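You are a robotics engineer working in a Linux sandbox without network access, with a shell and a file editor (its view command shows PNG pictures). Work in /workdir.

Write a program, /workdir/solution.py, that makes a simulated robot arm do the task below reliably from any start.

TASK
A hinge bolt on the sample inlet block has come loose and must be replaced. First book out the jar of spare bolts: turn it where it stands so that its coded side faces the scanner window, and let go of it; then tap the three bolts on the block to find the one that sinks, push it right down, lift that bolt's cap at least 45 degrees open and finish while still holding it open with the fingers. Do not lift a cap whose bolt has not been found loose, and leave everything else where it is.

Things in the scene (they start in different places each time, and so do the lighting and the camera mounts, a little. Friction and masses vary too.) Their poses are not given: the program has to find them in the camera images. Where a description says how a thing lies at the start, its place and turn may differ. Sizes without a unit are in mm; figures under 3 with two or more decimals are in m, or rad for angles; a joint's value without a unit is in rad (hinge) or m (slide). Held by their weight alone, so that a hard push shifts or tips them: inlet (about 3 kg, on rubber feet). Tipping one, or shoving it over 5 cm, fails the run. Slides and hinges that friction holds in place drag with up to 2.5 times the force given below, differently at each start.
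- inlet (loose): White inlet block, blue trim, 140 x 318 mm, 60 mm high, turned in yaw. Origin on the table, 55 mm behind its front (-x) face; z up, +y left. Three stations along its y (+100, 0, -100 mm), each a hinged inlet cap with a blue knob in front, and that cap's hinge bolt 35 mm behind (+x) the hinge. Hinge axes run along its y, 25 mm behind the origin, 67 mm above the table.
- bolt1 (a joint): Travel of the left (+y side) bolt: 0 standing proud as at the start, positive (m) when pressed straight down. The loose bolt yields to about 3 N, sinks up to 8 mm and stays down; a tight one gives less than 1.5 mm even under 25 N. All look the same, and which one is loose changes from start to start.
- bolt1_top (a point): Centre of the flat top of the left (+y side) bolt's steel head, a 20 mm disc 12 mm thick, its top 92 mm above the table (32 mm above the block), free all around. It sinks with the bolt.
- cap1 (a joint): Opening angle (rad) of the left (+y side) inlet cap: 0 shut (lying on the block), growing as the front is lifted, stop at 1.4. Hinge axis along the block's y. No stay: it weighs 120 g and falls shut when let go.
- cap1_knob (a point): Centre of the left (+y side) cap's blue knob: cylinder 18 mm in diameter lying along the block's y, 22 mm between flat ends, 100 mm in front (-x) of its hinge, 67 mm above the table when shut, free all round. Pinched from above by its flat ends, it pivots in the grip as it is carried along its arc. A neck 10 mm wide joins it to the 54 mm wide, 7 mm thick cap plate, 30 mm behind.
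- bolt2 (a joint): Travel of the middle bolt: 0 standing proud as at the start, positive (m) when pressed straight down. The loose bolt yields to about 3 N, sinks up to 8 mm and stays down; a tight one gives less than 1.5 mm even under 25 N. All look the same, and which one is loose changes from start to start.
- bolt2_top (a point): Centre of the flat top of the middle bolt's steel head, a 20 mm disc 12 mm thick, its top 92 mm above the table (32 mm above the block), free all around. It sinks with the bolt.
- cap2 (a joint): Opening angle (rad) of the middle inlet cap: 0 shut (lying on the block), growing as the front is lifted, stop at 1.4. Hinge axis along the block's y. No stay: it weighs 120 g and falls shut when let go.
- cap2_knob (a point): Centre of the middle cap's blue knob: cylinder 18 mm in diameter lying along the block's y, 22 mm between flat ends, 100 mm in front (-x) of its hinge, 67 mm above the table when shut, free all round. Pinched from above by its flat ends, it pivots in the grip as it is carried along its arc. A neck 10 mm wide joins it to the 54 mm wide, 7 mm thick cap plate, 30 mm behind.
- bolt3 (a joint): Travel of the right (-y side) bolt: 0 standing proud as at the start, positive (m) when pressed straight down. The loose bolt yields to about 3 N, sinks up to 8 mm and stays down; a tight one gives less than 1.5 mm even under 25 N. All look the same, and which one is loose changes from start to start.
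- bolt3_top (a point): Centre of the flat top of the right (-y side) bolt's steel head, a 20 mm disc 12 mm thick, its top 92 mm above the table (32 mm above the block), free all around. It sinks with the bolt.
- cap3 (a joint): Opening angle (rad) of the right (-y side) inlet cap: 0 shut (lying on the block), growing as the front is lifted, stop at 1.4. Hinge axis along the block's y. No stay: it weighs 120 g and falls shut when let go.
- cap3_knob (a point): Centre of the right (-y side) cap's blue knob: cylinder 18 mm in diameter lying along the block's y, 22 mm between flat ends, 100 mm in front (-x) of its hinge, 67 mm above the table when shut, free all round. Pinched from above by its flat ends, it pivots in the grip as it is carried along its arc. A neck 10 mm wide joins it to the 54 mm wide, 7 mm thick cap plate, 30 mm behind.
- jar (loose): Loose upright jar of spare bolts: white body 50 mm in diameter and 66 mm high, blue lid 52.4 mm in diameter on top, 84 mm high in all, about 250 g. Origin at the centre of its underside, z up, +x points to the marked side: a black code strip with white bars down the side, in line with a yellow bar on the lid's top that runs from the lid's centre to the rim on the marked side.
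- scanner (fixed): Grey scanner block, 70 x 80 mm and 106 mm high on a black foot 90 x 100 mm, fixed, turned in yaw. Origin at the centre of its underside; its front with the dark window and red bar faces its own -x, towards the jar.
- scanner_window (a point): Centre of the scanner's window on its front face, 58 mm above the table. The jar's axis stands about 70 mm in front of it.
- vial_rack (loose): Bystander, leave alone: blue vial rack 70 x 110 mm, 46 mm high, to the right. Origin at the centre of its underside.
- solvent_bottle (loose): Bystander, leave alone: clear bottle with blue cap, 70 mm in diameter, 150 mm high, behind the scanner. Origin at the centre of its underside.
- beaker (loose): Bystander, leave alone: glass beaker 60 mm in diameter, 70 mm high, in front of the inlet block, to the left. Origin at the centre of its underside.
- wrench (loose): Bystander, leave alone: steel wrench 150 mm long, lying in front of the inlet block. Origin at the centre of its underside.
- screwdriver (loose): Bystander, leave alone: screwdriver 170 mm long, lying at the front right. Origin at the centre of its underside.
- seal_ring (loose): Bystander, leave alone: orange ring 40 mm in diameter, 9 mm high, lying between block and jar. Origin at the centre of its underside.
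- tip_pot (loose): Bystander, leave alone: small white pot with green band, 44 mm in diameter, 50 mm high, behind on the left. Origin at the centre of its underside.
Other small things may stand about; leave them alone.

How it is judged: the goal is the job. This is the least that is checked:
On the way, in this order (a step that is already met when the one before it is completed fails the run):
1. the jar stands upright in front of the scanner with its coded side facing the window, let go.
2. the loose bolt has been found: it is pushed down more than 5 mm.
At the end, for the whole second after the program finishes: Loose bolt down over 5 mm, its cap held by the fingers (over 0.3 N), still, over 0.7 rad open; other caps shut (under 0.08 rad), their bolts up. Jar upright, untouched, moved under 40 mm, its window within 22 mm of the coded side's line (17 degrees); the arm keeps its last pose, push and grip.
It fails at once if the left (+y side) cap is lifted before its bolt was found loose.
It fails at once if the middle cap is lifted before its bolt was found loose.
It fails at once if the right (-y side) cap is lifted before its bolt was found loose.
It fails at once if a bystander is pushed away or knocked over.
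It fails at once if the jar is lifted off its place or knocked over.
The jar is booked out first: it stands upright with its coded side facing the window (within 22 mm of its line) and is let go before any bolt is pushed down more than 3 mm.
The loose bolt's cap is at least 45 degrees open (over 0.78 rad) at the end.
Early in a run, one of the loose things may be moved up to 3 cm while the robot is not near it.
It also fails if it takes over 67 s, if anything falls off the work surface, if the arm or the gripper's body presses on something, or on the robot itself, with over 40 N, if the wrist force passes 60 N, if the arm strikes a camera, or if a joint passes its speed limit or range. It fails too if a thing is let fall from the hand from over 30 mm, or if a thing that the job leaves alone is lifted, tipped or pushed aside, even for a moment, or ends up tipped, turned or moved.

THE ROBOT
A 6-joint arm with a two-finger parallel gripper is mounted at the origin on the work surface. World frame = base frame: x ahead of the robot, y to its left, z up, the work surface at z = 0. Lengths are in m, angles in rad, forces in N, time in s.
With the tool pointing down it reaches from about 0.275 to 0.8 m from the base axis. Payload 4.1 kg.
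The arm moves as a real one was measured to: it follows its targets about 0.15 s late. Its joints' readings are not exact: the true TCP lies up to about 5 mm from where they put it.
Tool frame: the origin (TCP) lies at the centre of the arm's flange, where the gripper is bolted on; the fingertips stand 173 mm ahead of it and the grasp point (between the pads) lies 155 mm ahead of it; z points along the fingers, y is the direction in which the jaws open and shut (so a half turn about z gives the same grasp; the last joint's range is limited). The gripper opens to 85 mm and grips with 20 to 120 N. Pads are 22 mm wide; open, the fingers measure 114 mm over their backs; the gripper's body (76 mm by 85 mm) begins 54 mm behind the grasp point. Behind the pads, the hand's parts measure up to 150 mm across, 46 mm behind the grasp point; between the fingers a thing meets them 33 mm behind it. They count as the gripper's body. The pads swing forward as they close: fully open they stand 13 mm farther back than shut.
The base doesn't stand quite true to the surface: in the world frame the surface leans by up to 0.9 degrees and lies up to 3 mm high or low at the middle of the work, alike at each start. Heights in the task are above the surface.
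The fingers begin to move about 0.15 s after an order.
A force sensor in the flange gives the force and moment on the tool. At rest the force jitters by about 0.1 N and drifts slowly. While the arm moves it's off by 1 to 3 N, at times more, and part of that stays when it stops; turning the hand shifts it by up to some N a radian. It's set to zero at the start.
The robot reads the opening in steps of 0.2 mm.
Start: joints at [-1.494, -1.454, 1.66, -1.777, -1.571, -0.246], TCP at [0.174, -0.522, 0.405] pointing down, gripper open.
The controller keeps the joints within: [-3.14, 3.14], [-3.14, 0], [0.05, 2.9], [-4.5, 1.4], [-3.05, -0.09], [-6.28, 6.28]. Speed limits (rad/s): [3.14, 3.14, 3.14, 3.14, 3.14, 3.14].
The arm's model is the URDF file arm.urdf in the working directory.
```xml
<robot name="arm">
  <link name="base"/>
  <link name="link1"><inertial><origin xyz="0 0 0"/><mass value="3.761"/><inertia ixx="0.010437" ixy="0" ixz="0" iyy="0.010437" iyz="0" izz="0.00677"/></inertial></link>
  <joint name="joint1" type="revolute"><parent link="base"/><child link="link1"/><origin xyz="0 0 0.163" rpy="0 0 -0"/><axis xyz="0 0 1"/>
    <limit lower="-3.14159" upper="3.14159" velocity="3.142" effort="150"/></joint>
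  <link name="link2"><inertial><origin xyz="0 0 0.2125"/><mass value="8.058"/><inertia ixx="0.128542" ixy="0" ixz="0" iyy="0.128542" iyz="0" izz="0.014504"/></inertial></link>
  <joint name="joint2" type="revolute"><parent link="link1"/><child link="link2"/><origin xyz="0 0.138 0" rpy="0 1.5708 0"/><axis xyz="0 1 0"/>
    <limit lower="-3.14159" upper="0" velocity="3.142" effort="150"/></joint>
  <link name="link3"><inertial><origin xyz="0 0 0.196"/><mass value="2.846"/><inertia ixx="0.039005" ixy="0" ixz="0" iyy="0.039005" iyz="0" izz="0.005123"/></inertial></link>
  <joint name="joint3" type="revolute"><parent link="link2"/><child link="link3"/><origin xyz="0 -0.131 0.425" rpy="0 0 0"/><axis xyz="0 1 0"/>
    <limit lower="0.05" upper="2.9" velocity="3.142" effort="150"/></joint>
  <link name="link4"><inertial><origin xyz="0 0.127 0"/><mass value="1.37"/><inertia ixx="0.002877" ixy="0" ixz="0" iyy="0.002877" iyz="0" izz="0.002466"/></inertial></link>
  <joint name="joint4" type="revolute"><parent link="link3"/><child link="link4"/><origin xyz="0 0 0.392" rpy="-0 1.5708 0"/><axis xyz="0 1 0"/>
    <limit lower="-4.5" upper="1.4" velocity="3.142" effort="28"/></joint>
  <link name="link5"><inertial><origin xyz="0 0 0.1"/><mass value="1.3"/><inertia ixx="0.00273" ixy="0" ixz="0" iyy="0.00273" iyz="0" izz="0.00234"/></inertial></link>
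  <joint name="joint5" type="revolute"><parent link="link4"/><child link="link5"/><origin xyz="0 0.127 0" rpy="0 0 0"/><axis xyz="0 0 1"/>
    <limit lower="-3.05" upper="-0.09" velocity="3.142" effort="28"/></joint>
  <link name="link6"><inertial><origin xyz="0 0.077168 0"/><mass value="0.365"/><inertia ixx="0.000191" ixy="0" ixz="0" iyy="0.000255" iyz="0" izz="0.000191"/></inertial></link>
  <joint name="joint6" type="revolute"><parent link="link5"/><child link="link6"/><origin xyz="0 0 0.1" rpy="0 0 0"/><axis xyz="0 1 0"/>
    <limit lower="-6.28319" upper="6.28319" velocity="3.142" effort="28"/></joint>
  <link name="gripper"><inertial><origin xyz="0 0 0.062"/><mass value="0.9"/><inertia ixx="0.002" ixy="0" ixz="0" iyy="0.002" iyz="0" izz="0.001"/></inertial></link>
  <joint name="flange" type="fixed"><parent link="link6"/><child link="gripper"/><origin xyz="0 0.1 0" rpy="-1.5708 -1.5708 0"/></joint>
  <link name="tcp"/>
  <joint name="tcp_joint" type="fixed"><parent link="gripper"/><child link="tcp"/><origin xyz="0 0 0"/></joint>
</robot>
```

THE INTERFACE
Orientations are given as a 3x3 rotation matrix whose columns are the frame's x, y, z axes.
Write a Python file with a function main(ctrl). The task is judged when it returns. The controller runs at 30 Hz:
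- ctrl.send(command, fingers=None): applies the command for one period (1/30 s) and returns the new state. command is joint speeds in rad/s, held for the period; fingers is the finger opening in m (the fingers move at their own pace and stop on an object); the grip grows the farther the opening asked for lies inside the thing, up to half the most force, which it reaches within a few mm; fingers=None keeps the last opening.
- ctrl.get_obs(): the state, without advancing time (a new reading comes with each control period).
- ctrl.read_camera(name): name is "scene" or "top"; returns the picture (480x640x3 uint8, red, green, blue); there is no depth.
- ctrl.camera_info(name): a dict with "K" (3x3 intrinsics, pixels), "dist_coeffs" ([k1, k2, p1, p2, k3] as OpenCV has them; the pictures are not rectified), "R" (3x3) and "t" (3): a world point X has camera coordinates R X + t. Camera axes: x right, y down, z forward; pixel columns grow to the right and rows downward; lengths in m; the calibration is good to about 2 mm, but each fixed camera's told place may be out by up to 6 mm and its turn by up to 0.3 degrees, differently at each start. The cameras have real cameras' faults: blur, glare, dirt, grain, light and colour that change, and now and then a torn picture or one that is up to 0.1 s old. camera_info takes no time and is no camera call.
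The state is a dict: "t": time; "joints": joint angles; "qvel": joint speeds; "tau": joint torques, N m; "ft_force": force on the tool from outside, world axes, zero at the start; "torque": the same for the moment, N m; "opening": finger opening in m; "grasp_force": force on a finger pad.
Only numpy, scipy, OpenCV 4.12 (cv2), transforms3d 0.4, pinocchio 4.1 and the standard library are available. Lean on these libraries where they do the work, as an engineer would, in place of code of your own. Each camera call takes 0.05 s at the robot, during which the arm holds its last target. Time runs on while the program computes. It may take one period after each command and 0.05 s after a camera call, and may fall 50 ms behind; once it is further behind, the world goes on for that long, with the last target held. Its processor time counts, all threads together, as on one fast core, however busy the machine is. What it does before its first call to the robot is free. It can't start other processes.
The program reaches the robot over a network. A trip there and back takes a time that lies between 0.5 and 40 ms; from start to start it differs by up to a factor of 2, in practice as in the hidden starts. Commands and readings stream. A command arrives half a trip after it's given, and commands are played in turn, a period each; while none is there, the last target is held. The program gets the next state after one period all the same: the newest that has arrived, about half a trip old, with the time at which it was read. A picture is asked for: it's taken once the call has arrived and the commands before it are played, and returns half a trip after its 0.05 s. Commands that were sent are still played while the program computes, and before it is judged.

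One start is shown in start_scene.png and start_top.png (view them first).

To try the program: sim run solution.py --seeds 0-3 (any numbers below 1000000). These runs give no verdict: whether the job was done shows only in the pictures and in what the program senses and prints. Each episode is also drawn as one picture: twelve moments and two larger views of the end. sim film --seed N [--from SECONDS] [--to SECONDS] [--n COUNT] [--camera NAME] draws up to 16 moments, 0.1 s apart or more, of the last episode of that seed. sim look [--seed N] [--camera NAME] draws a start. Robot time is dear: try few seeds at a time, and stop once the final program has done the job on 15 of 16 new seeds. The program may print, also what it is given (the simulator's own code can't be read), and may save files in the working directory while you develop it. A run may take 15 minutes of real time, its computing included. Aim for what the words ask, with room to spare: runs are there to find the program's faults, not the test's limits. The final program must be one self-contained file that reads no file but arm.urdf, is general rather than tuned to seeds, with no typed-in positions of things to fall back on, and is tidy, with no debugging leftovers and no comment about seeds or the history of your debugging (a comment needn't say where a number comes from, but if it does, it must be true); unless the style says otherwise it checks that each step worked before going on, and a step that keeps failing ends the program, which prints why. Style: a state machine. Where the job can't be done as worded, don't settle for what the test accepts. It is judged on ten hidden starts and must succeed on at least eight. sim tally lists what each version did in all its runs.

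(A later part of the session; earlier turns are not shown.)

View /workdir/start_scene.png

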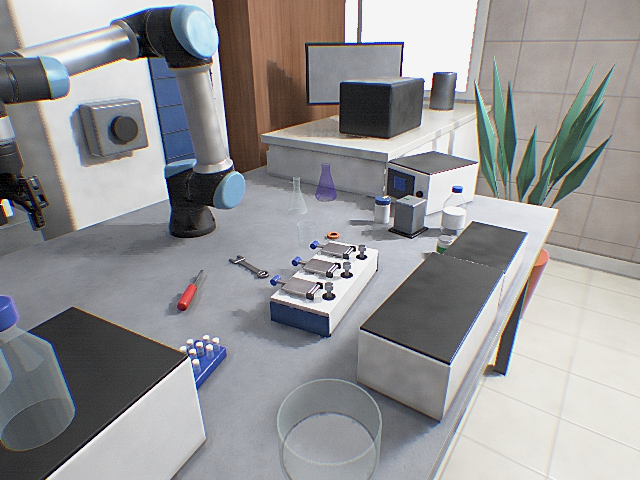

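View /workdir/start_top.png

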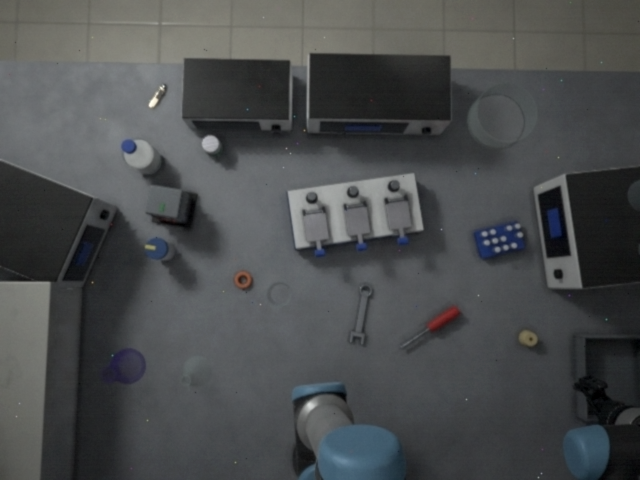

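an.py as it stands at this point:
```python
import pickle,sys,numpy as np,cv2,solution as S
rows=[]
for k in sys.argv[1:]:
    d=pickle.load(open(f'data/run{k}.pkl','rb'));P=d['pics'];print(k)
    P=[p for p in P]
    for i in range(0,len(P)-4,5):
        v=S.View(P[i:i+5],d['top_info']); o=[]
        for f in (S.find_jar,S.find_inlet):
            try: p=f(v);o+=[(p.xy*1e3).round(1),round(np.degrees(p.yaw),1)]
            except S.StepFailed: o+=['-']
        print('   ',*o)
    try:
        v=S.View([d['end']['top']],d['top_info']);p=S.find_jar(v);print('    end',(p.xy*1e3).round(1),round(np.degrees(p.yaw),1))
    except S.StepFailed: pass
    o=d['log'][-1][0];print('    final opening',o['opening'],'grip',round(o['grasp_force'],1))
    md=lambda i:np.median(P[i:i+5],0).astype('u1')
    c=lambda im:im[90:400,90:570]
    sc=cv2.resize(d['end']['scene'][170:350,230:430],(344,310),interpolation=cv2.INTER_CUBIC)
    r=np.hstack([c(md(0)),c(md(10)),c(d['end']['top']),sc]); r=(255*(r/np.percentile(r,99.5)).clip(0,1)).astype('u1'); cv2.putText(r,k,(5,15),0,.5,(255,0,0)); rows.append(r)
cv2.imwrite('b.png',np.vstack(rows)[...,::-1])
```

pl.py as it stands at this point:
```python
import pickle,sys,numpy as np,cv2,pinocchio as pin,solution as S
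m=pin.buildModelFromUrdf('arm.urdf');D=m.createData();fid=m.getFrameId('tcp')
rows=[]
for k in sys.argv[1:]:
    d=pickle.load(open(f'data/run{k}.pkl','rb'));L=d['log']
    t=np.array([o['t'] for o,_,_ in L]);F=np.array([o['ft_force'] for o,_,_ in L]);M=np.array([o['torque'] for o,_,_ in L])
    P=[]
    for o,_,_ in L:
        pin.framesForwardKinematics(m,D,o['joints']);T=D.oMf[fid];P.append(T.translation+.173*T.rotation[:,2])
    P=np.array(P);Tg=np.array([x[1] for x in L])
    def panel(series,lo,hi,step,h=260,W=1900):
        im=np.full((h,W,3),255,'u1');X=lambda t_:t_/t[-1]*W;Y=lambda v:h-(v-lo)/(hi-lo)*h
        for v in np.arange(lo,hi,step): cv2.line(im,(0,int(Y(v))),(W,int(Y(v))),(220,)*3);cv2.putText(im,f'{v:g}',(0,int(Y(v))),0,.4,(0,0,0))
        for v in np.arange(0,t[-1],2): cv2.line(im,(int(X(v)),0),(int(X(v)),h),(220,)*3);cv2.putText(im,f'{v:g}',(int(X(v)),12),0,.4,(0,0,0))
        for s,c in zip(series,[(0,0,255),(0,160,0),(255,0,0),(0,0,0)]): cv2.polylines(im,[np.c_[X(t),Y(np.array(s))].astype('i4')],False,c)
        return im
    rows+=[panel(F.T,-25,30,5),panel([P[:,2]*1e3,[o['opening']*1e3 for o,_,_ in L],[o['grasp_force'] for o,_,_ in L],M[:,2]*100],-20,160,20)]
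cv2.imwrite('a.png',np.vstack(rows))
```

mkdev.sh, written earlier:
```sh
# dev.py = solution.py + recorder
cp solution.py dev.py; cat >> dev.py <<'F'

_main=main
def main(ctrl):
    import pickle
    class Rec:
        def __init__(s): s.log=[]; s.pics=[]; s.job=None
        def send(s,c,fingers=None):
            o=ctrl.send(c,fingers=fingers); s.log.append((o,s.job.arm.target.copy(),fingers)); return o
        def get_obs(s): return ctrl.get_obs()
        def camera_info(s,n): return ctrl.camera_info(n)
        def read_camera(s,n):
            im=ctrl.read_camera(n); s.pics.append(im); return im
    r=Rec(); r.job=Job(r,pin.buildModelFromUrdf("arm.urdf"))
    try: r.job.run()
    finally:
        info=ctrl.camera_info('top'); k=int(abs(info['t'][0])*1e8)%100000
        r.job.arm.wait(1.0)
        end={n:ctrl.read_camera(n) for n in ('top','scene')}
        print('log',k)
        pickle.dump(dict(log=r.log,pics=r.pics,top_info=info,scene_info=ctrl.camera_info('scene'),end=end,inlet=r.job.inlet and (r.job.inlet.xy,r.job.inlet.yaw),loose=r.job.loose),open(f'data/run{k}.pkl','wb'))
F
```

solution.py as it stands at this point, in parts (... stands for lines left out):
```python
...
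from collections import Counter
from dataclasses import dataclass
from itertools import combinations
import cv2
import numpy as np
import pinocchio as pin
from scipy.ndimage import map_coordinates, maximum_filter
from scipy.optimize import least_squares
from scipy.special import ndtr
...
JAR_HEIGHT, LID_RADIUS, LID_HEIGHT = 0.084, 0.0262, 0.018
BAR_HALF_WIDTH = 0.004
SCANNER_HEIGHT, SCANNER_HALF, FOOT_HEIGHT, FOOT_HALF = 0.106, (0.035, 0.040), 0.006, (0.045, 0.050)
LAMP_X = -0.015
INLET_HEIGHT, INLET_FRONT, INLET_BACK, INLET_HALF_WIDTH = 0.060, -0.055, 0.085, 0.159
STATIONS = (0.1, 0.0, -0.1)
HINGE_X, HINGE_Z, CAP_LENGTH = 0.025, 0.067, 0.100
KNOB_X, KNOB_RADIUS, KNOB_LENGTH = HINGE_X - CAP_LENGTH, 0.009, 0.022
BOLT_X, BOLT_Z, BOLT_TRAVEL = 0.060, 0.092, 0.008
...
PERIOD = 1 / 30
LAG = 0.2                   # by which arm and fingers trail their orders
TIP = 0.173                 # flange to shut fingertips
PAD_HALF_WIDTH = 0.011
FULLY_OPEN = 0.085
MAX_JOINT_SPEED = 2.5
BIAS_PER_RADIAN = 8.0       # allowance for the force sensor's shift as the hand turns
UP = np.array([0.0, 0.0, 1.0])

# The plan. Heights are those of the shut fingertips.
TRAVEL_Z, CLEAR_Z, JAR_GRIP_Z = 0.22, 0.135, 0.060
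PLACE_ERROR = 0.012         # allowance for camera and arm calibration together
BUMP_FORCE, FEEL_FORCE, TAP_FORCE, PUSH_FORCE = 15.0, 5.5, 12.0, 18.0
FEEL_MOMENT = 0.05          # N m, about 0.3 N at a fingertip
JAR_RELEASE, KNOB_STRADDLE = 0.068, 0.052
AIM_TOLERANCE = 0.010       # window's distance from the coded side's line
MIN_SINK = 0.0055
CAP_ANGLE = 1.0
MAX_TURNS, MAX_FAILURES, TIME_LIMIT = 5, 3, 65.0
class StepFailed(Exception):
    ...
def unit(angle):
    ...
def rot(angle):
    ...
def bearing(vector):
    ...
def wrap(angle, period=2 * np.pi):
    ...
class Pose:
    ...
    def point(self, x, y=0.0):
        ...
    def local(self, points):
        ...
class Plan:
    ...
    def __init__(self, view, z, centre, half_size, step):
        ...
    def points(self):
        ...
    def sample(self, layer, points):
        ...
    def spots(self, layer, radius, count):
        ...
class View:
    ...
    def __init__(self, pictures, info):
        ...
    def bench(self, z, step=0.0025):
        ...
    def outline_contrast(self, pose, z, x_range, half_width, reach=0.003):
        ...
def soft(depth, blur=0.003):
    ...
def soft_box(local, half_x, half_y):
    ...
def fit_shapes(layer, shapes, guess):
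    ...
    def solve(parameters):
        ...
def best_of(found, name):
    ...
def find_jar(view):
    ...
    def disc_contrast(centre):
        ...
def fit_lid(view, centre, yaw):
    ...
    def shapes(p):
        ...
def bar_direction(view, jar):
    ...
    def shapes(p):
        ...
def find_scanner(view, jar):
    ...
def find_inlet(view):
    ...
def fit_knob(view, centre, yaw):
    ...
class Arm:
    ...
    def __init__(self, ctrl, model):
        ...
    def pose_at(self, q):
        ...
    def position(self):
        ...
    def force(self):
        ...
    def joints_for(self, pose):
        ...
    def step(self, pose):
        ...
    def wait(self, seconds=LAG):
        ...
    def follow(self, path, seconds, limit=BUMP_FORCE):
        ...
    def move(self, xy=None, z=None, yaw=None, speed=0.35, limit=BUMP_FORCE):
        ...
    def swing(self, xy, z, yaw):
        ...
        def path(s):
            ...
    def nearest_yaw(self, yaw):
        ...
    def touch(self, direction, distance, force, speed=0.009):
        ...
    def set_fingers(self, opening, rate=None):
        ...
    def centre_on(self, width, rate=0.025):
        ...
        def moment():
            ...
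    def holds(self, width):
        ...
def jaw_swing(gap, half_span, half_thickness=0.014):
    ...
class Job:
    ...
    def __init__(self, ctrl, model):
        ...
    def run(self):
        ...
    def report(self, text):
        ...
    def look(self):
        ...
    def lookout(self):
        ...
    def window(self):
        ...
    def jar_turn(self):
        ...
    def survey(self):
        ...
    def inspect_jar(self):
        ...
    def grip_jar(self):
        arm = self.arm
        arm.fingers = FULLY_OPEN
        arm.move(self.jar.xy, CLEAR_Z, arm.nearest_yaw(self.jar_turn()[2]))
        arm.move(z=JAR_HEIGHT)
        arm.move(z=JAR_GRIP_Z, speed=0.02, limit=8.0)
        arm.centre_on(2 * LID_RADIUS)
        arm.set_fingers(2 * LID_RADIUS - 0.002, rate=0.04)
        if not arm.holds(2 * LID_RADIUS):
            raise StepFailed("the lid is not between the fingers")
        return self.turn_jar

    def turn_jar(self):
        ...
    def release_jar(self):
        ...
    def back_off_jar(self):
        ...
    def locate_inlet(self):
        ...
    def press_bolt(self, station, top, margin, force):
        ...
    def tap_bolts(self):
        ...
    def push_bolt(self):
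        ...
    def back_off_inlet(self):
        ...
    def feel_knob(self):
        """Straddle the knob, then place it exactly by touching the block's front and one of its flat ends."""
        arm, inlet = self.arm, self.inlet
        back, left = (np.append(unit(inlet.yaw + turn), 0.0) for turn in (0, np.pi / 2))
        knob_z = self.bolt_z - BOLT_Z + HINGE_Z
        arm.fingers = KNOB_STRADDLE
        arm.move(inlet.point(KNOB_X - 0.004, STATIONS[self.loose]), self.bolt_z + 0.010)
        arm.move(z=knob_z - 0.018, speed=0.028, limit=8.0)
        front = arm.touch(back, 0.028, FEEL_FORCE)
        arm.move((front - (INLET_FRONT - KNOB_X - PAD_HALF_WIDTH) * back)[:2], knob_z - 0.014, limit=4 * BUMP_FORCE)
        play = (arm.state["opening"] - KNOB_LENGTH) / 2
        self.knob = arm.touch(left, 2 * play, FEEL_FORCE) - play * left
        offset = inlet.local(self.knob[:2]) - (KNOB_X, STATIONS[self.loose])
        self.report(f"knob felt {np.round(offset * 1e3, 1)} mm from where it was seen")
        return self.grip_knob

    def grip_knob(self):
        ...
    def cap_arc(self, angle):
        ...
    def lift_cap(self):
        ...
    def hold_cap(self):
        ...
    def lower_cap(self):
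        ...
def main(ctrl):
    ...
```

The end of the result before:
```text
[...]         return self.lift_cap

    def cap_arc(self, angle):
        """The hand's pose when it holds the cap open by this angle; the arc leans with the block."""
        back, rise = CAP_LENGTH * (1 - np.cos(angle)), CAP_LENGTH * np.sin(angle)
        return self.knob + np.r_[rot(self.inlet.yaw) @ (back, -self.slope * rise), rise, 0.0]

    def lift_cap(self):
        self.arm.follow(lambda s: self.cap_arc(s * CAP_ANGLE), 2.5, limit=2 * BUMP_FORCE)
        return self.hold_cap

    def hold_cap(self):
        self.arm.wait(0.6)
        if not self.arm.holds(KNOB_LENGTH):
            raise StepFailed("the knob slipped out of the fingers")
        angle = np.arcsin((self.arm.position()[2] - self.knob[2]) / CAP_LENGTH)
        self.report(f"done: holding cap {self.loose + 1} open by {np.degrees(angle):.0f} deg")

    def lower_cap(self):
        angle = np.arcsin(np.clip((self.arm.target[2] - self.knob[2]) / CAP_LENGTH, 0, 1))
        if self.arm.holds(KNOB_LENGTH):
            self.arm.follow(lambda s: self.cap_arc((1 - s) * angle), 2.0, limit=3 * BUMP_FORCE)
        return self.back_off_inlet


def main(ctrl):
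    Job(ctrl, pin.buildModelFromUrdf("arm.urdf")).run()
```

```bash
cd /workdir; sh mkdev.sh
cp dev.py inj1.py; cat >> inj1.py <<'E'
_g=Job.grip_jar
def grip_jar(self):
    if not hasattr(self,'inj'):
        self.inj=1; self.jar.xy=self.jar.xy+0.028*unit(self.jar_turn()[2]-np.pi/2)
    return _g(self)
Job.grip_jar=grip_jar
E
cp dev.py inj2.py; cat >> inj2.py <<'E'
_t=Job.tap_bolts
def tap_bolts(self):
    if not hasattr(self,'inj'):
        self.inj=1; self.inlet.xy=self.inlet.point(-0.02,0.022)
    return _t(self)
Job.tap_bolts=tap_bolts
E
(sim run inj1.py --seeds 9; sim run inj2.py --seeds 7) | tee out.txt;  K=$(awk '$1=="log"{print $2}' out.txt); python3 an.py $K; python3 pl.py $K
```

View /workdir/a.png

```text
seed 9: ran (42.43 s, 0.88 s of it while the program computed)
  peaks (forces smoothed over 0.04 s; joint_speed as a share of its limit): {'wrist_N': 41.11, 'joint_speed': 0.6}
  printed:
      3.4 s  jar -56 deg from the window, line off by -63 mm
      6.1 s  grip_jar failed: the hand bumped into something
      7.7 s  jar -56 deg from the window, line off by -63 mm
     16.2 s  jar -7 deg from the window, line off by -9 mm
     16.2 s  inlet at [ 0.611 -0.119], yaw -7 deg
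     27.3 s  bolts resist at [94.1 93.  84.7] mm
     29.9 s  bolt 3 is loose and stands 7.5 mm below the others
     35.8 s  knob felt [-3.4 -6.1] mm from where it was seen
     40.0 s  done: holding cap 3 open by 57 deg
    log 32320
seed 9 drawn, picture: /workdir/pics/film_28_9.png
1 run
seed 7: ran (53.08 s, 0.59 s of it while the program computed)
  peaks (forces smoothed over 0.04 s; joint_speed as a share of its limit): {'wrist_N': 21.95, 'joint_speed': 0.63}
  printed:
      3.2 s  jar -74 deg from the window, line off by -67 mm
     12.2 s  jar +2 deg from the window, line off by +3 mm
     12.2 s  inlet at [0.59  0.007], yaw -18 deg
     24.1 s  bolts resist at [77.2 76.2 75.1] mm
     24.1 s  tap_bolts failed: the taps do not show two tight bolts and a loose one
     26.4 s  inlet at [0.59  0.007], yaw -18 deg
     36.7 s  bolts resist at [95.3 94.3 86. ] mm
     39.2 s  bolt 3 is loose and stands 7.4 mm below the others
     46.4 s  knob felt [1.5 0.1] mm from where it was seen
     50.6 s  done: holding cap 3 open by 57 deg
    log 90285
seed 7 drawn, picture: /workdir/pics/film_29_7.png
1 run
32320
    [455.3 282.7] 80.9 [ 610.8 -119.3] -7.1
    [455.4 282.7] 81.0 [ 610.7 -119.3] -7.1
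    [455.3 282.9] 80.7 [ 610.7 -119.2] -7.0
    [452.5 289.3] 26.4 [ 610.8 -119.3] -7.0
    [452.5 289.3] 26.9 [ 610.8 -119.3] -7.1
    end [452.7 288.9] 27.5
    final opening 0.021359999999999997 grip 28.0
90285
    [445.4 231.7] 94.3 [590.4   7.3] -17.9
    [445.4 231.7] 94.2 [590.4   7.3] -17.9
    [447.2 228.9] 20.5 [590.4   7.3] -17.9
    [447.2 228.9] 20.5 [590.4   7.3] -17.9
    [447.2 228.9] 20.6 [590.4   7.3] -17.9
    end [447.2 228.9] 20.6
    final opening 0.021359999999999997 grip 28.4
```

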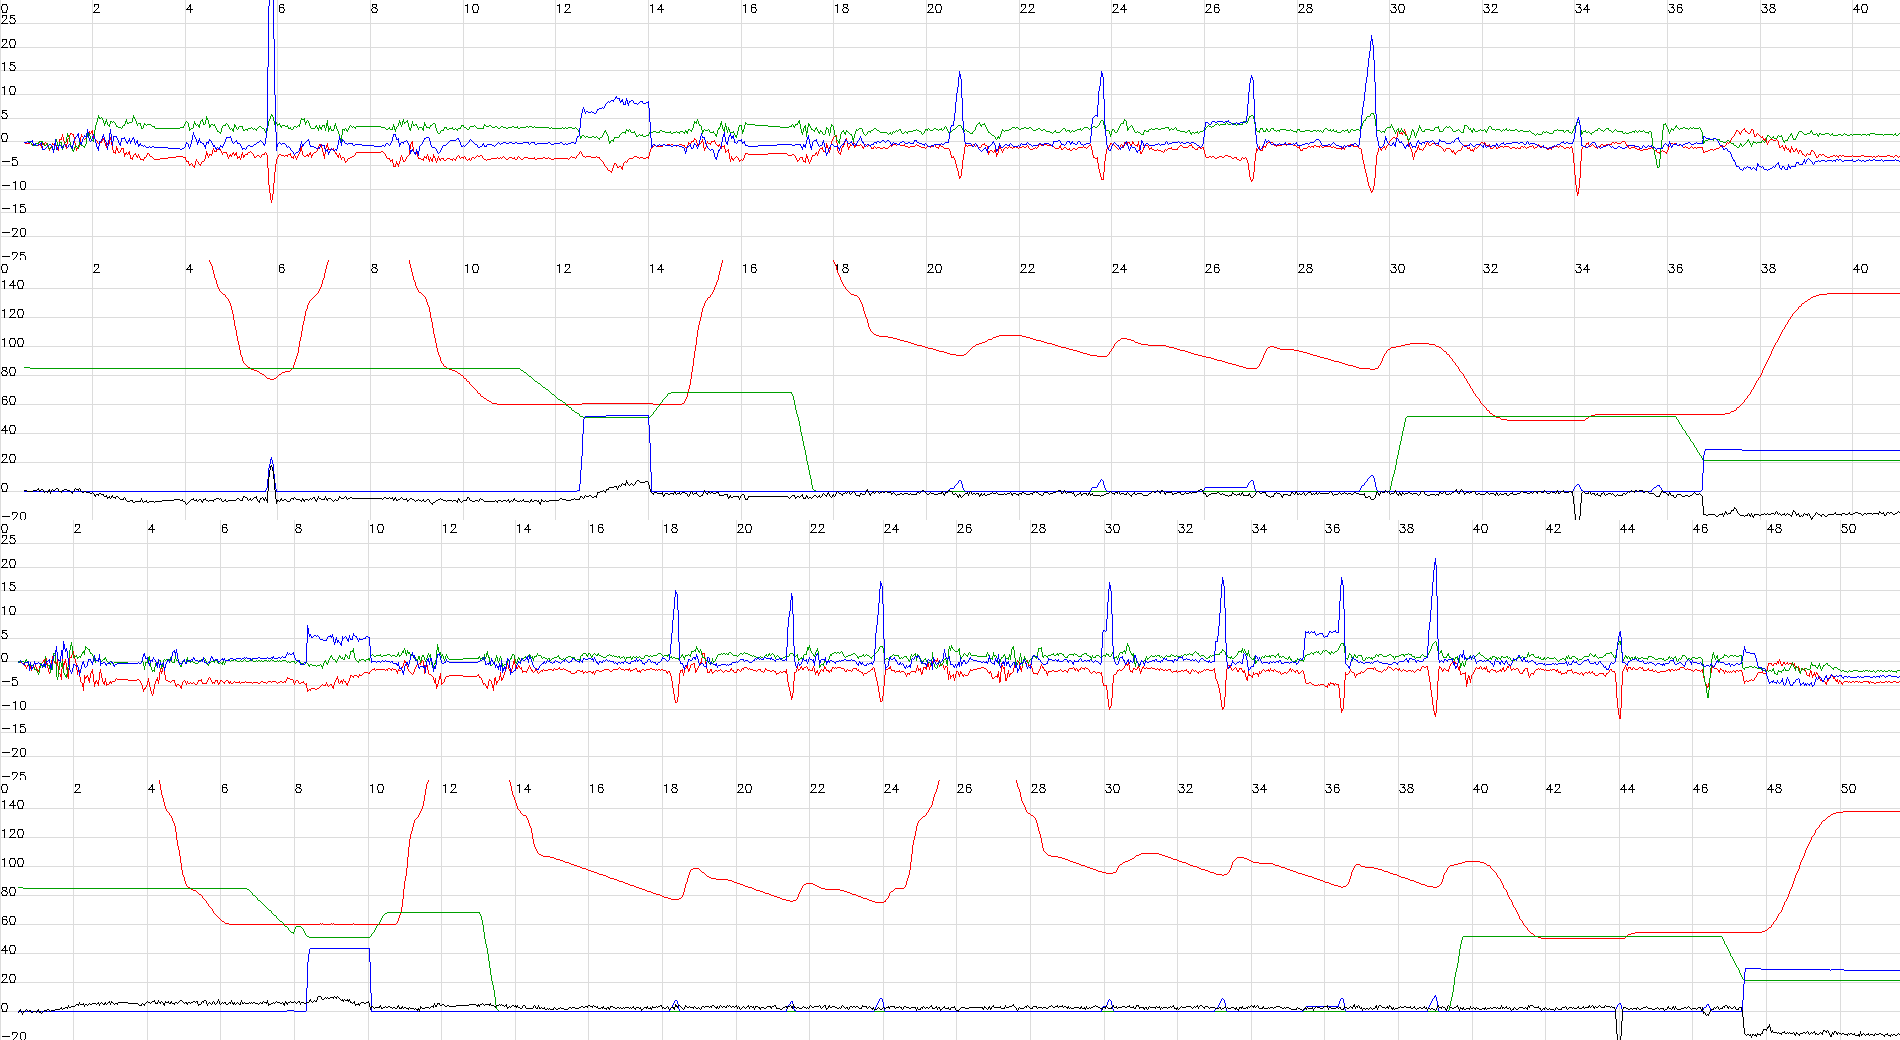

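```bash
cd /workdir; python3 - <<'E'
s=open('solution.py').read()
def rep(a,b):
    global s
    assert s.count(a)==1,a
    s=s.replace(a,b)
rep("arm.move(z=JAR_HEIGHT)\n","arm.move(z=JAR_HEIGHT + 0.003)\n")
rep("speed=0.02, limit=8.0","speed=0.015, limit=DESCENT_FORCE")
rep("speed=0.028, limit=8.0","speed=0.024, limit=DESCENT_FORCE")
rep("BUMP_FORCE, FEEL_FORCE, TAP_FORCE, PUSH_FORCE = 15.0, 5.5, 12.0, 18.0","BUMP_FORCE, DESCENT_FORCE = 15.0, 8.0\nFEEL_FORCE, TAP_FORCE, PUSH_FORCE = 5.5, 12.0, 18.0")
open('solution.py','w').write(s)
E
sim run solution.py --seeds 100-107 | tee f1.txt
cat > ends.py <<'E'
import sys,re,cv2,numpy as np
fs=re.findall(r'seed (\d+) drawn, picture: (\S+)',open(sys.argv[1]).read());R=[]
for s,f in fs:
    im=cv2.imread(f)[675:]
    r=np.hstack([cv2.resize(im[120:320,100:440],None,fx=1.6,fy=1.6,interpolation=cv2.INTER_CUBIC),cv2.resize(im[130:330,790:1060],None,fx=1.6,fy=1.6,interpolation=cv2.INTER_CUBIC)]);cv2.putText(r,s,(5,20),0,.7,(0,255,255),2);R.append(r)
cv2.imwrite('b.png',np.vstack([np.hstack(R[i:i+2]) for i in range(0,len(R),2)]))
E
python3 ends.py f1.txt
```

View /workdir/b.png

```text
seed 100: ran (39.86 s, 0.81 s of it while the program computed)
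  peaks (forces smoothed over 0.04 s; joint_speed as a share of its limit): {'wrist_N': 21.49, 'joint_speed': 0.62}
  printed:
      3.2 s  jar -72 deg from the window, line off by -67 mm
     12.7 s  jar +8 deg from the window, line off by +9 mm
     12.7 s  inlet at [ 0.584 -0.172], yaw -26 deg
     23.8 s  bolts resist at [93.2 92.5 84.4] mm
     26.4 s  bolt 3 is loose and stands 7.5 mm below the others
     34.3 s  knob felt [-0.5  6.6] mm from where it was seen
     38.6 s  done: holding cap 3 open by 57 deg
seed 101: ran (39.91 s, 0.63 s of it while the program computed)
  peaks (forces smoothed over 0.04 s; joint_speed as a share of its limit): {'wrist_N': 21.7, 'joint_speed': 0.64}
  printed:
      3.5 s  jar -103 deg from the window, line off by -66 mm
     13.7 s  jar -0 deg from the window, line off by -0 mm
     13.7 s  inlet at [ 0.616 -0.075], yaw -3 deg
     24.7 s  bolts resist at [94.6 93.5 85.1] mm
     27.2 s  bolt 3 is loose and stands 7.5 mm below the others
     34.4 s  knob felt [-0.5 -0.9] mm from where it was seen
     38.6 s  done: holding cap 3 open by 57 deg
seed 102: ran (37.93 s, 0.64 s of it while the program computed)
  peaks (forces smoothed over 0.04 s; joint_speed as a share of its limit): {'wrist_N': 25.3, 'joint_speed': 0.62}
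  printed:
      3.3 s  jar -77 deg from the window, line off by -66 mm
     13.4 s  jar -8 deg from the window, line off by -10 mm
     13.4 s  inlet at [ 0.552 -0.006], yaw +26 deg
     22.9 s  bolts resist at [88.4 94.7 93.6] mm
     26.1 s  bolt 1 is loose and stands 7.7 mm below the others
     32.4 s  knob felt [-7.6 -1.2] mm from where it was seen
     36.6 s  done: holding cap 1 open by 57 deg
seed 103: ran (47.16 s, 0.9 s of it while the program computed)
  peaks (forces smoothed over 0.04 s; joint_speed as a share of its limit): {'wrist_N': 24.35, 'joint_speed': 0.64}
  printed:
      3.1 s  jar -111 deg from the window, line off by -66 mm
     13.6 s  jar -9 deg from the window, line off by -11 mm
     22.2 s  jar -1 deg from the window, line off by -1 mm
     22.2 s  inlet at [ 0.51  -0.216], yaw -13 deg
     32.2 s  bolts resist at [85.6 92.2 91.3] mm
     35.5 s  bolt 1 is loose and stands 7.7 mm below the others
     41.6 s  knob felt [  0.2 -10.3] mm from where it was seen
     45.9 s  done: holding cap 1 open by 57 deg
seed 104: ran (40.53 s, 0.75 s of it while the program computed)
  peaks (forces smoothed over 0.04 s; joint_speed as a share of its limit): {'wrist_N': 22.11, 'joint_speed': 0.63}
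  printed:
      3.6 s  jar -98 deg from the window, line off by -70 mm
     13.5 s  jar +5 deg from the window, line off by +7 mm
     13.5 s  inlet at [ 0.541 -0.11 ], yaw -3 deg
     24.5 s  bolts resist at [94.3 85.9 92.3] mm
     27.5 s  bolt 2 is loose and stands 7.6 mm below the others
     35.0 s  knob felt [ 6.5 -4.5] mm from where it was seen
     39.2 s  done: holding cap 2 open by 57 deg
seed 105: ran (47.88 s, 0.92 s of it while the program computed)
  peaks (forces smoothed over 0.04 s; joint_speed as a share of its limit): {'wrist_N': 22.07, 'joint_speed': 0.64}
  printed:
      3.4 s  jar -109 deg from the window, line off by -68 mm
     13.9 s  jar -17 deg from the window, line off by -19 mm
     22.8 s  jar -2 deg from the window, line off by -2 mm
     22.8 s  inlet at [ 0.606 -0.009], yaw -6 deg
     33.7 s  bolts resist at [95.1 86.5 93. ] mm
     36.7 s  bolt 2 is loose and stands 7.7 mm below the others
     42.3 s  knob felt [ -4.4 -10.5] mm from where it was seen
     46.6 s  done: holding cap 2 open by 57 deg
seed 106: ran (40.08 s, 0.72 s of it while the program computed)
  peaks (forces smoothed over 0.04 s; joint_speed as a share of its limit): {'wrist_N': 23.17, 'joint_speed': 0.6}
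  printed:
      3.4 s  jar -52 deg from the window, line off by -59 mm
     12.8 s  jar +1 deg from the window, line off by +1 mm
     12.8 s  inlet at [ 0.601 -0.165], yaw -9 deg
     24.1 s  bolts resist at [93.6 85.2 91.8] mm
     27.1 s  bolt 2 is loose and stands 7.7 mm below the others
     34.5 s  knob felt [-0.2  2. ] mm from where it was seen
     38.8 s  done: holding cap 2 open by 57 deg
seed 107: ran (39.11 s, 0.49 s of it while the program computed)
  peaks (forces smoothed over 0.04 s; joint_speed as a share of its limit): {'wrist_N': 22.17, 'joint_speed': 0.62}
  printed:
      2.9 s  jar -72 deg from the window, line off by -72 mm
     12.4 s  jar +7 deg from the window, line off by +9 mm
     12.4 s  inlet at [ 0.539 -0.183], yaw -18 deg
     22.2 s  bolts resist at [86.  92.6 91.8] mm
     25.5 s  bolt 1 is loose and stands 7.6 mm below the others
     33.6 s  knob felt [1.2 6. ] mm from where it was seen
     37.8 s  done: holding cap 1 open by 57 deg
seed 100 drawn, picture: /workdir/pics/film_37_100.png
seed 101 drawn, picture: /workdir/pics/film_37_101.png
seed 102 drawn, picture: /workdir/pics/film_37_102.png
seed 103 drawn, picture: /workdir/pics/film_37_103.png
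seed 104 drawn, picture: /workdir/pics/film_37_104.png
seed 105 drawn, picture: /workdir/pics/film_37_105.png
seed 106 drawn, picture: /workdir/pics/film_37_106.png
seed 107 drawn, picture: /workdir/pics/film_37_107.png
8 run
```

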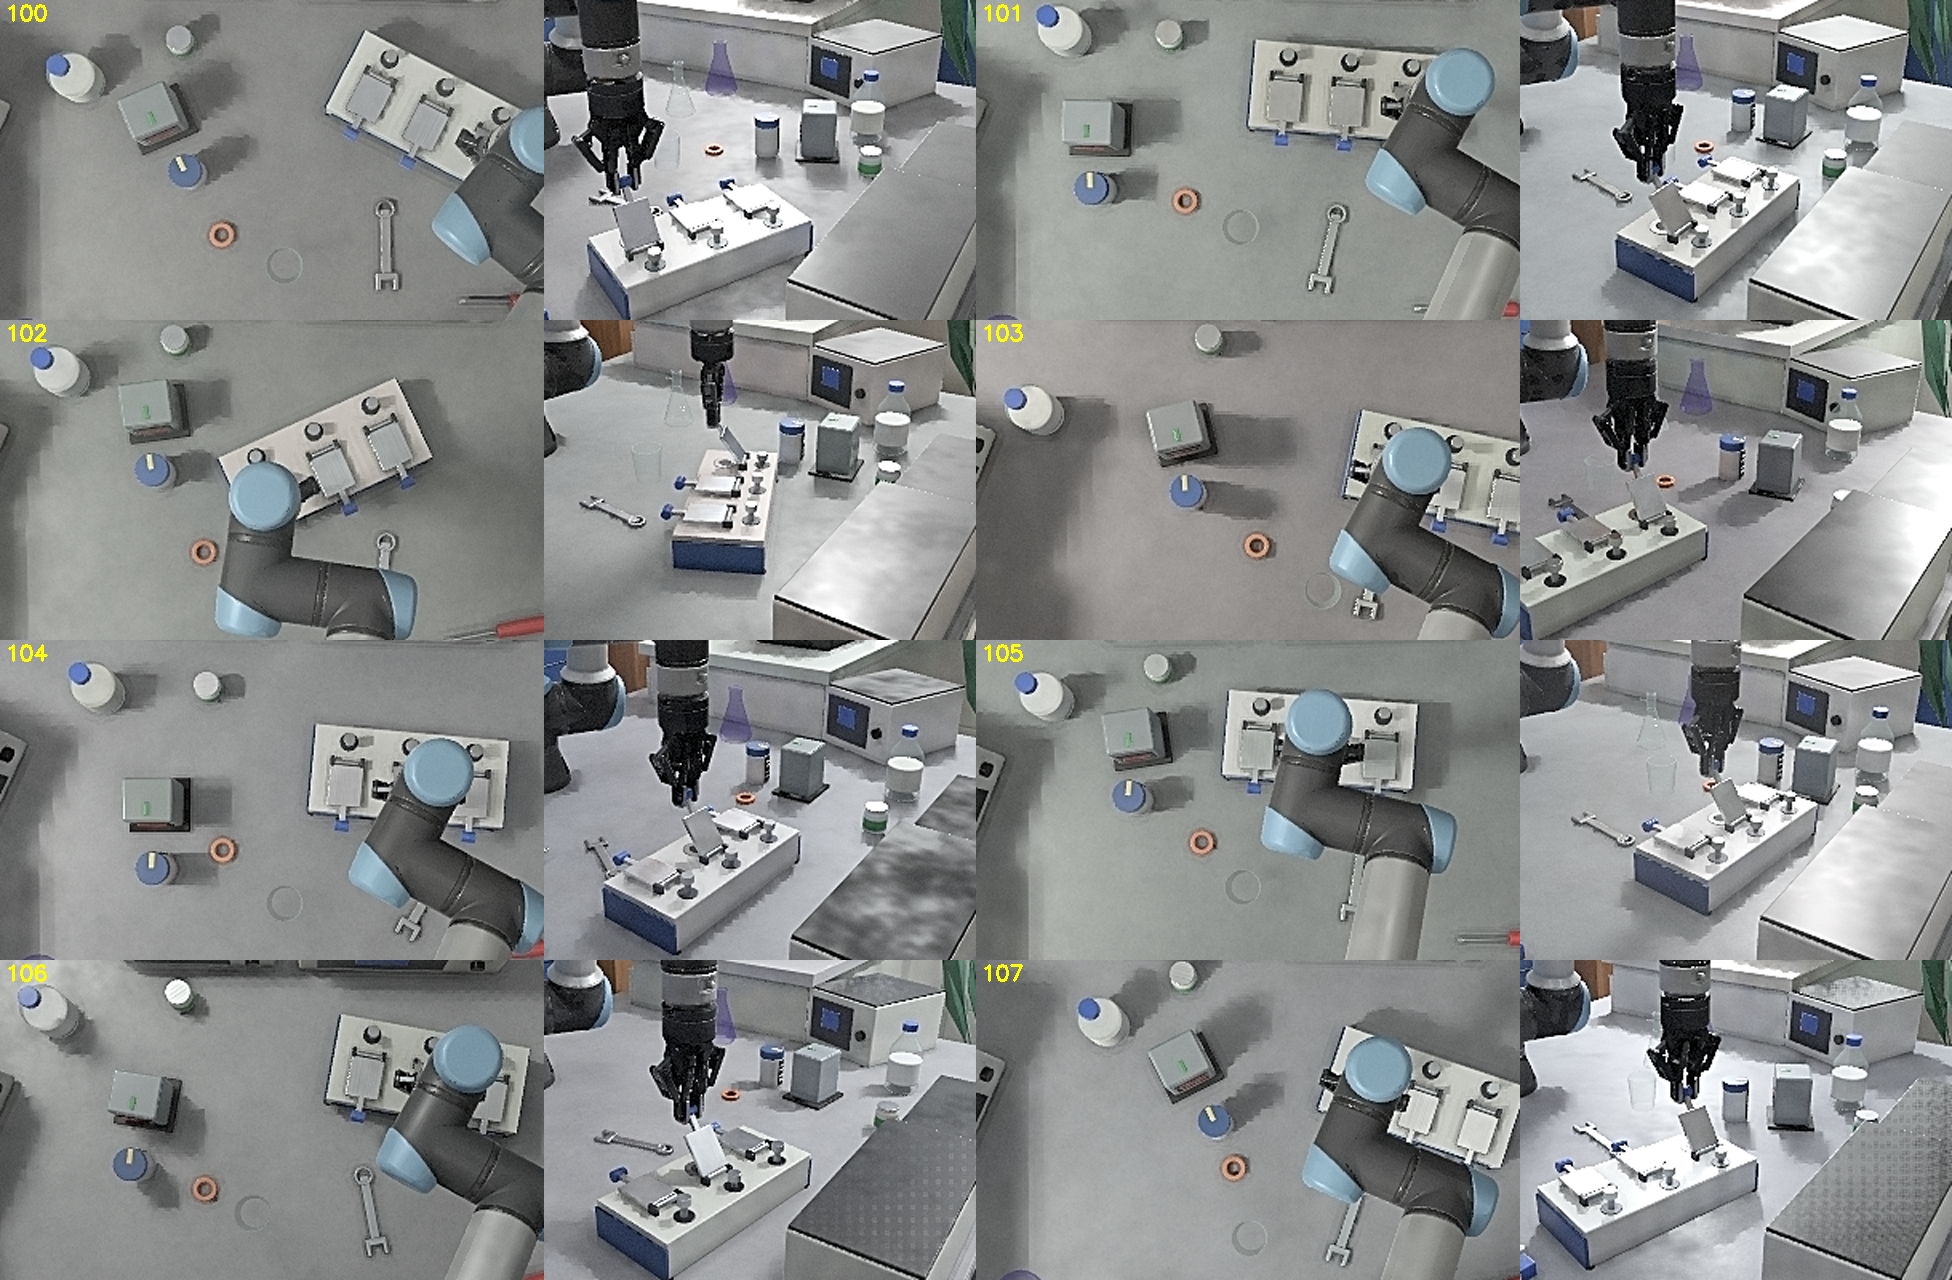

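```bash
cd /workdir; sim run solution.py --seeds 108-115 | tee f2.txt | grep -v drawn; python3 ends.py f2.txt; sim tally
```

View /workdir/b.png

```text
seed 108: ran (39.53 s, 0.71 s of it while the program computed)
  peaks (forces smoothed over 0.04 s; joint_speed as a share of its limit): {'wrist_N': 24.12, 'joint_speed': 0.64}
  printed:
      3.3 s  jar -97 deg from the window, line off by -73 mm
     13.5 s  jar +3 deg from the window, line off by +4 mm
     13.5 s  inlet at [ 0.606 -0.042], yaw +23 deg
     23.2 s  bolts resist at [87.9 94.2 93.1] mm
     26.5 s  bolt 1 is loose and stands 7.6 mm below the others
     34.0 s  knob felt [1.3 1.1] mm from where it was seen
     38.2 s  done: holding cap 1 open by 57 deg
seed 109: ran (40.43 s, 0.52 s of it while the program computed)
  peaks (forces smoothed over 0.04 s; joint_speed as a share of its limit): {'wrist_N': 23.78, 'joint_speed': 0.63}
  printed:
      3.6 s  jar -98 deg from the window, line off by -72 mm
     13.7 s  jar +6 deg from the window, line off by +7 mm
     13.7 s  inlet at [0.61  0.021], yaw -14 deg
     24.6 s  bolts resist at [95.5 94.5 86.1] mm
     27.1 s  bolt 3 is loose and stands 7.5 mm below the others
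     34.9 s  knob felt [-1.4  5.8] mm from where it was seen
     39.1 s  done: holding cap 3 open by 57 deg
seed 110: ran (39.7 s, 0.62 s of it while the program computed)
  peaks (forces smoothed over 0.04 s; joint_speed as a share of its limit): {'wrist_N': 23.53, 'joint_speed': 0.62}
  printed:
      3.5 s  jar -73 deg from the window, line off by -73 mm
     12.9 s  jar +7 deg from the window, line off by +9 mm
     12.9 s  inlet at [ 0.539 -0.048], yaw -2 deg
     22.6 s  bolts resist at [87.5 94.  93. ] mm
     25.8 s  bolt 1 is loose and stands 7.6 mm below the others
     34.2 s  knob felt [ 9.6 -0.3] mm from where it was seen
     38.4 s  done: holding cap 1 open by 57 deg
seed 111: ran (39.65 s, 0.71 s of it while the program computed)
  peaks (forces smoothed over 0.04 s; joint_speed as a share of its limit): {'wrist_N': 23.56, 'joint_speed': 0.63}
  printed:
      3.4 s  jar -107 deg from the window, line off by -72 mm
     13.5 s  jar +4 deg from the window, line off by +5 mm
     13.5 s  inlet at [ 0.505 -0.072], yaw -12 deg
     23.2 s  bolts resist at [87.4 93.8 92.9] mm
     26.4 s  bolt 1 is loose and stands 7.5 mm below the others
     34.1 s  knob felt [0.3 3.5] mm from where it was seen
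     38.4 s  done: holding cap 1 open by 57 deg
seed 112: ran (37.2 s, 0.64 s of it while the program computed)
  peaks (forces smoothed over 0.04 s; joint_speed as a share of its limit): {'wrist_N': 24.86, 'joint_speed': 0.62}
  printed:
      3.4 s  jar -71 deg from the window, line off by -67 mm
     12.6 s  jar -5 deg from the window, line off by -6 mm
     12.6 s  inlet at [ 0.529 -0.014], yaw +8 deg
     22.3 s  bolts resist at [88.  94.3 93.3] mm
     25.5 s  bolt 1 is loose and stands 7.6 mm below the others
     31.7 s  knob felt [-1.4 -8.9] mm from where it was seen
     35.9 s  done: holding cap 1 open by 57 deg
seed 113: ran (47.91 s, 0.7 s of it while the program computed)
  peaks (forces smoothed over 0.04 s; joint_speed as a share of its limit): {'wrist_N': 22.67, 'joint_speed': 0.63}
  printed:
      3.5 s  jar -86 deg from the window, line off by -76 mm
     13.6 s  jar -8 deg from the window, line off by -10 mm
     22.3 s  jar -1 deg from the window, line off by -1 mm
     22.3 s  inlet at [0.637 0.015], yaw -12 deg
     33.2 s  bolts resist at [95.4 86.9 93.3] mm
     36.2 s  bolt 2 is loose and stands 7.6 mm below the others
     42.4 s  knob felt [-4.8 -5.2] mm from where it was seen
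     46.6 s  done: holding cap 2 open by 57 deg
seed 114: ran (39.58 s, 0.65 s of it while the program computed)
  peaks (forces smoothed over 0.04 s; joint_speed as a share of its limit): {'wrist_N': 23.01, 'joint_speed': 0.59}
  printed:
      3.2 s  jar -48 deg from the window, line off by -51 mm
     12.1 s  jar +6 deg from the window, line off by +7 mm
     12.1 s  inlet at [ 0.582 -0.148], yaw -6 deg
     23.1 s  bolts resist at [93.8 92.9 84.5] mm
     25.7 s  bolt 3 is loose and stands 7.7 mm below the others
     34.0 s  knob felt [4.2 5. ] mm from where it was seen
     38.3 s  done: holding cap 3 open by 57 deg
seed 115: ran (39.37 s, 0.62 s of it while the program computed)
  peaks (forces smoothed over 0.04 s; joint_speed as a share of its limit): {'wrist_N': 24.03, 'joint_speed': 0.62}
  printed:
      3.5 s  jar -66 deg from the window, line off by -69 mm
     13.1 s  jar +4 deg from the window, line off by +5 mm
     13.1 s  inlet at [ 0.541 -0.078], yaw +27 deg
     23.8 s  bolts resist at [95.1 94.1 85.5] mm
     26.4 s  bolt 3 is loose and stands 7.7 mm below the others
     33.8 s  knob felt [ 1.7 -0.5] mm from where it was seen
     38.1 s  done: holding cap 3 open by 57 deg
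8 run
version 1, grab.py: 4 runs, on seeds 0-3; peak wrist force 0 N, highest fall 0 mm, largest shift of a thing to be left alone 0 mm
version 2, grab.py: 12 runs, on seeds 4-15; peak wrist force 0 N, highest fall 0 mm, largest shift of a thing to be left alone 0 mm
version 3, dev.py: 1 runs, on seeds 0; peak wrist force 22 N, highest fall 0 mm, largest shift of a thing to be left alone 4 mm
version 4, dev.py: 6 runs, on seeds 1-6; peak wrist force 26 N, highest fall 0 mm, largest shift of a thing to be left alone 26 mm
version 5, dev.py: 4 runs, on seeds 1,8,11,15; peak wrist force 23 N, highest fall 0 mm, largest shift of a thing to be left alone 14 mm
version 6, inj1.py: 1 runs, on seeds 9; peak wrist force 41 N, highest fall 0 mm, largest shift of a thing to be left alone 8 mm
version 7, inj2.py: 1 runs, on seeds 7; peak wrist force 22 N, highest fall 0 mm, largest shift of a thing to be left alone 2 mm
version 8, solution.py as it stands: 16 runs, on seeds 100-115; peak wrist force 25 N, highest fall 0 mm, largest shift of a thing to be left alone 21 mm
```

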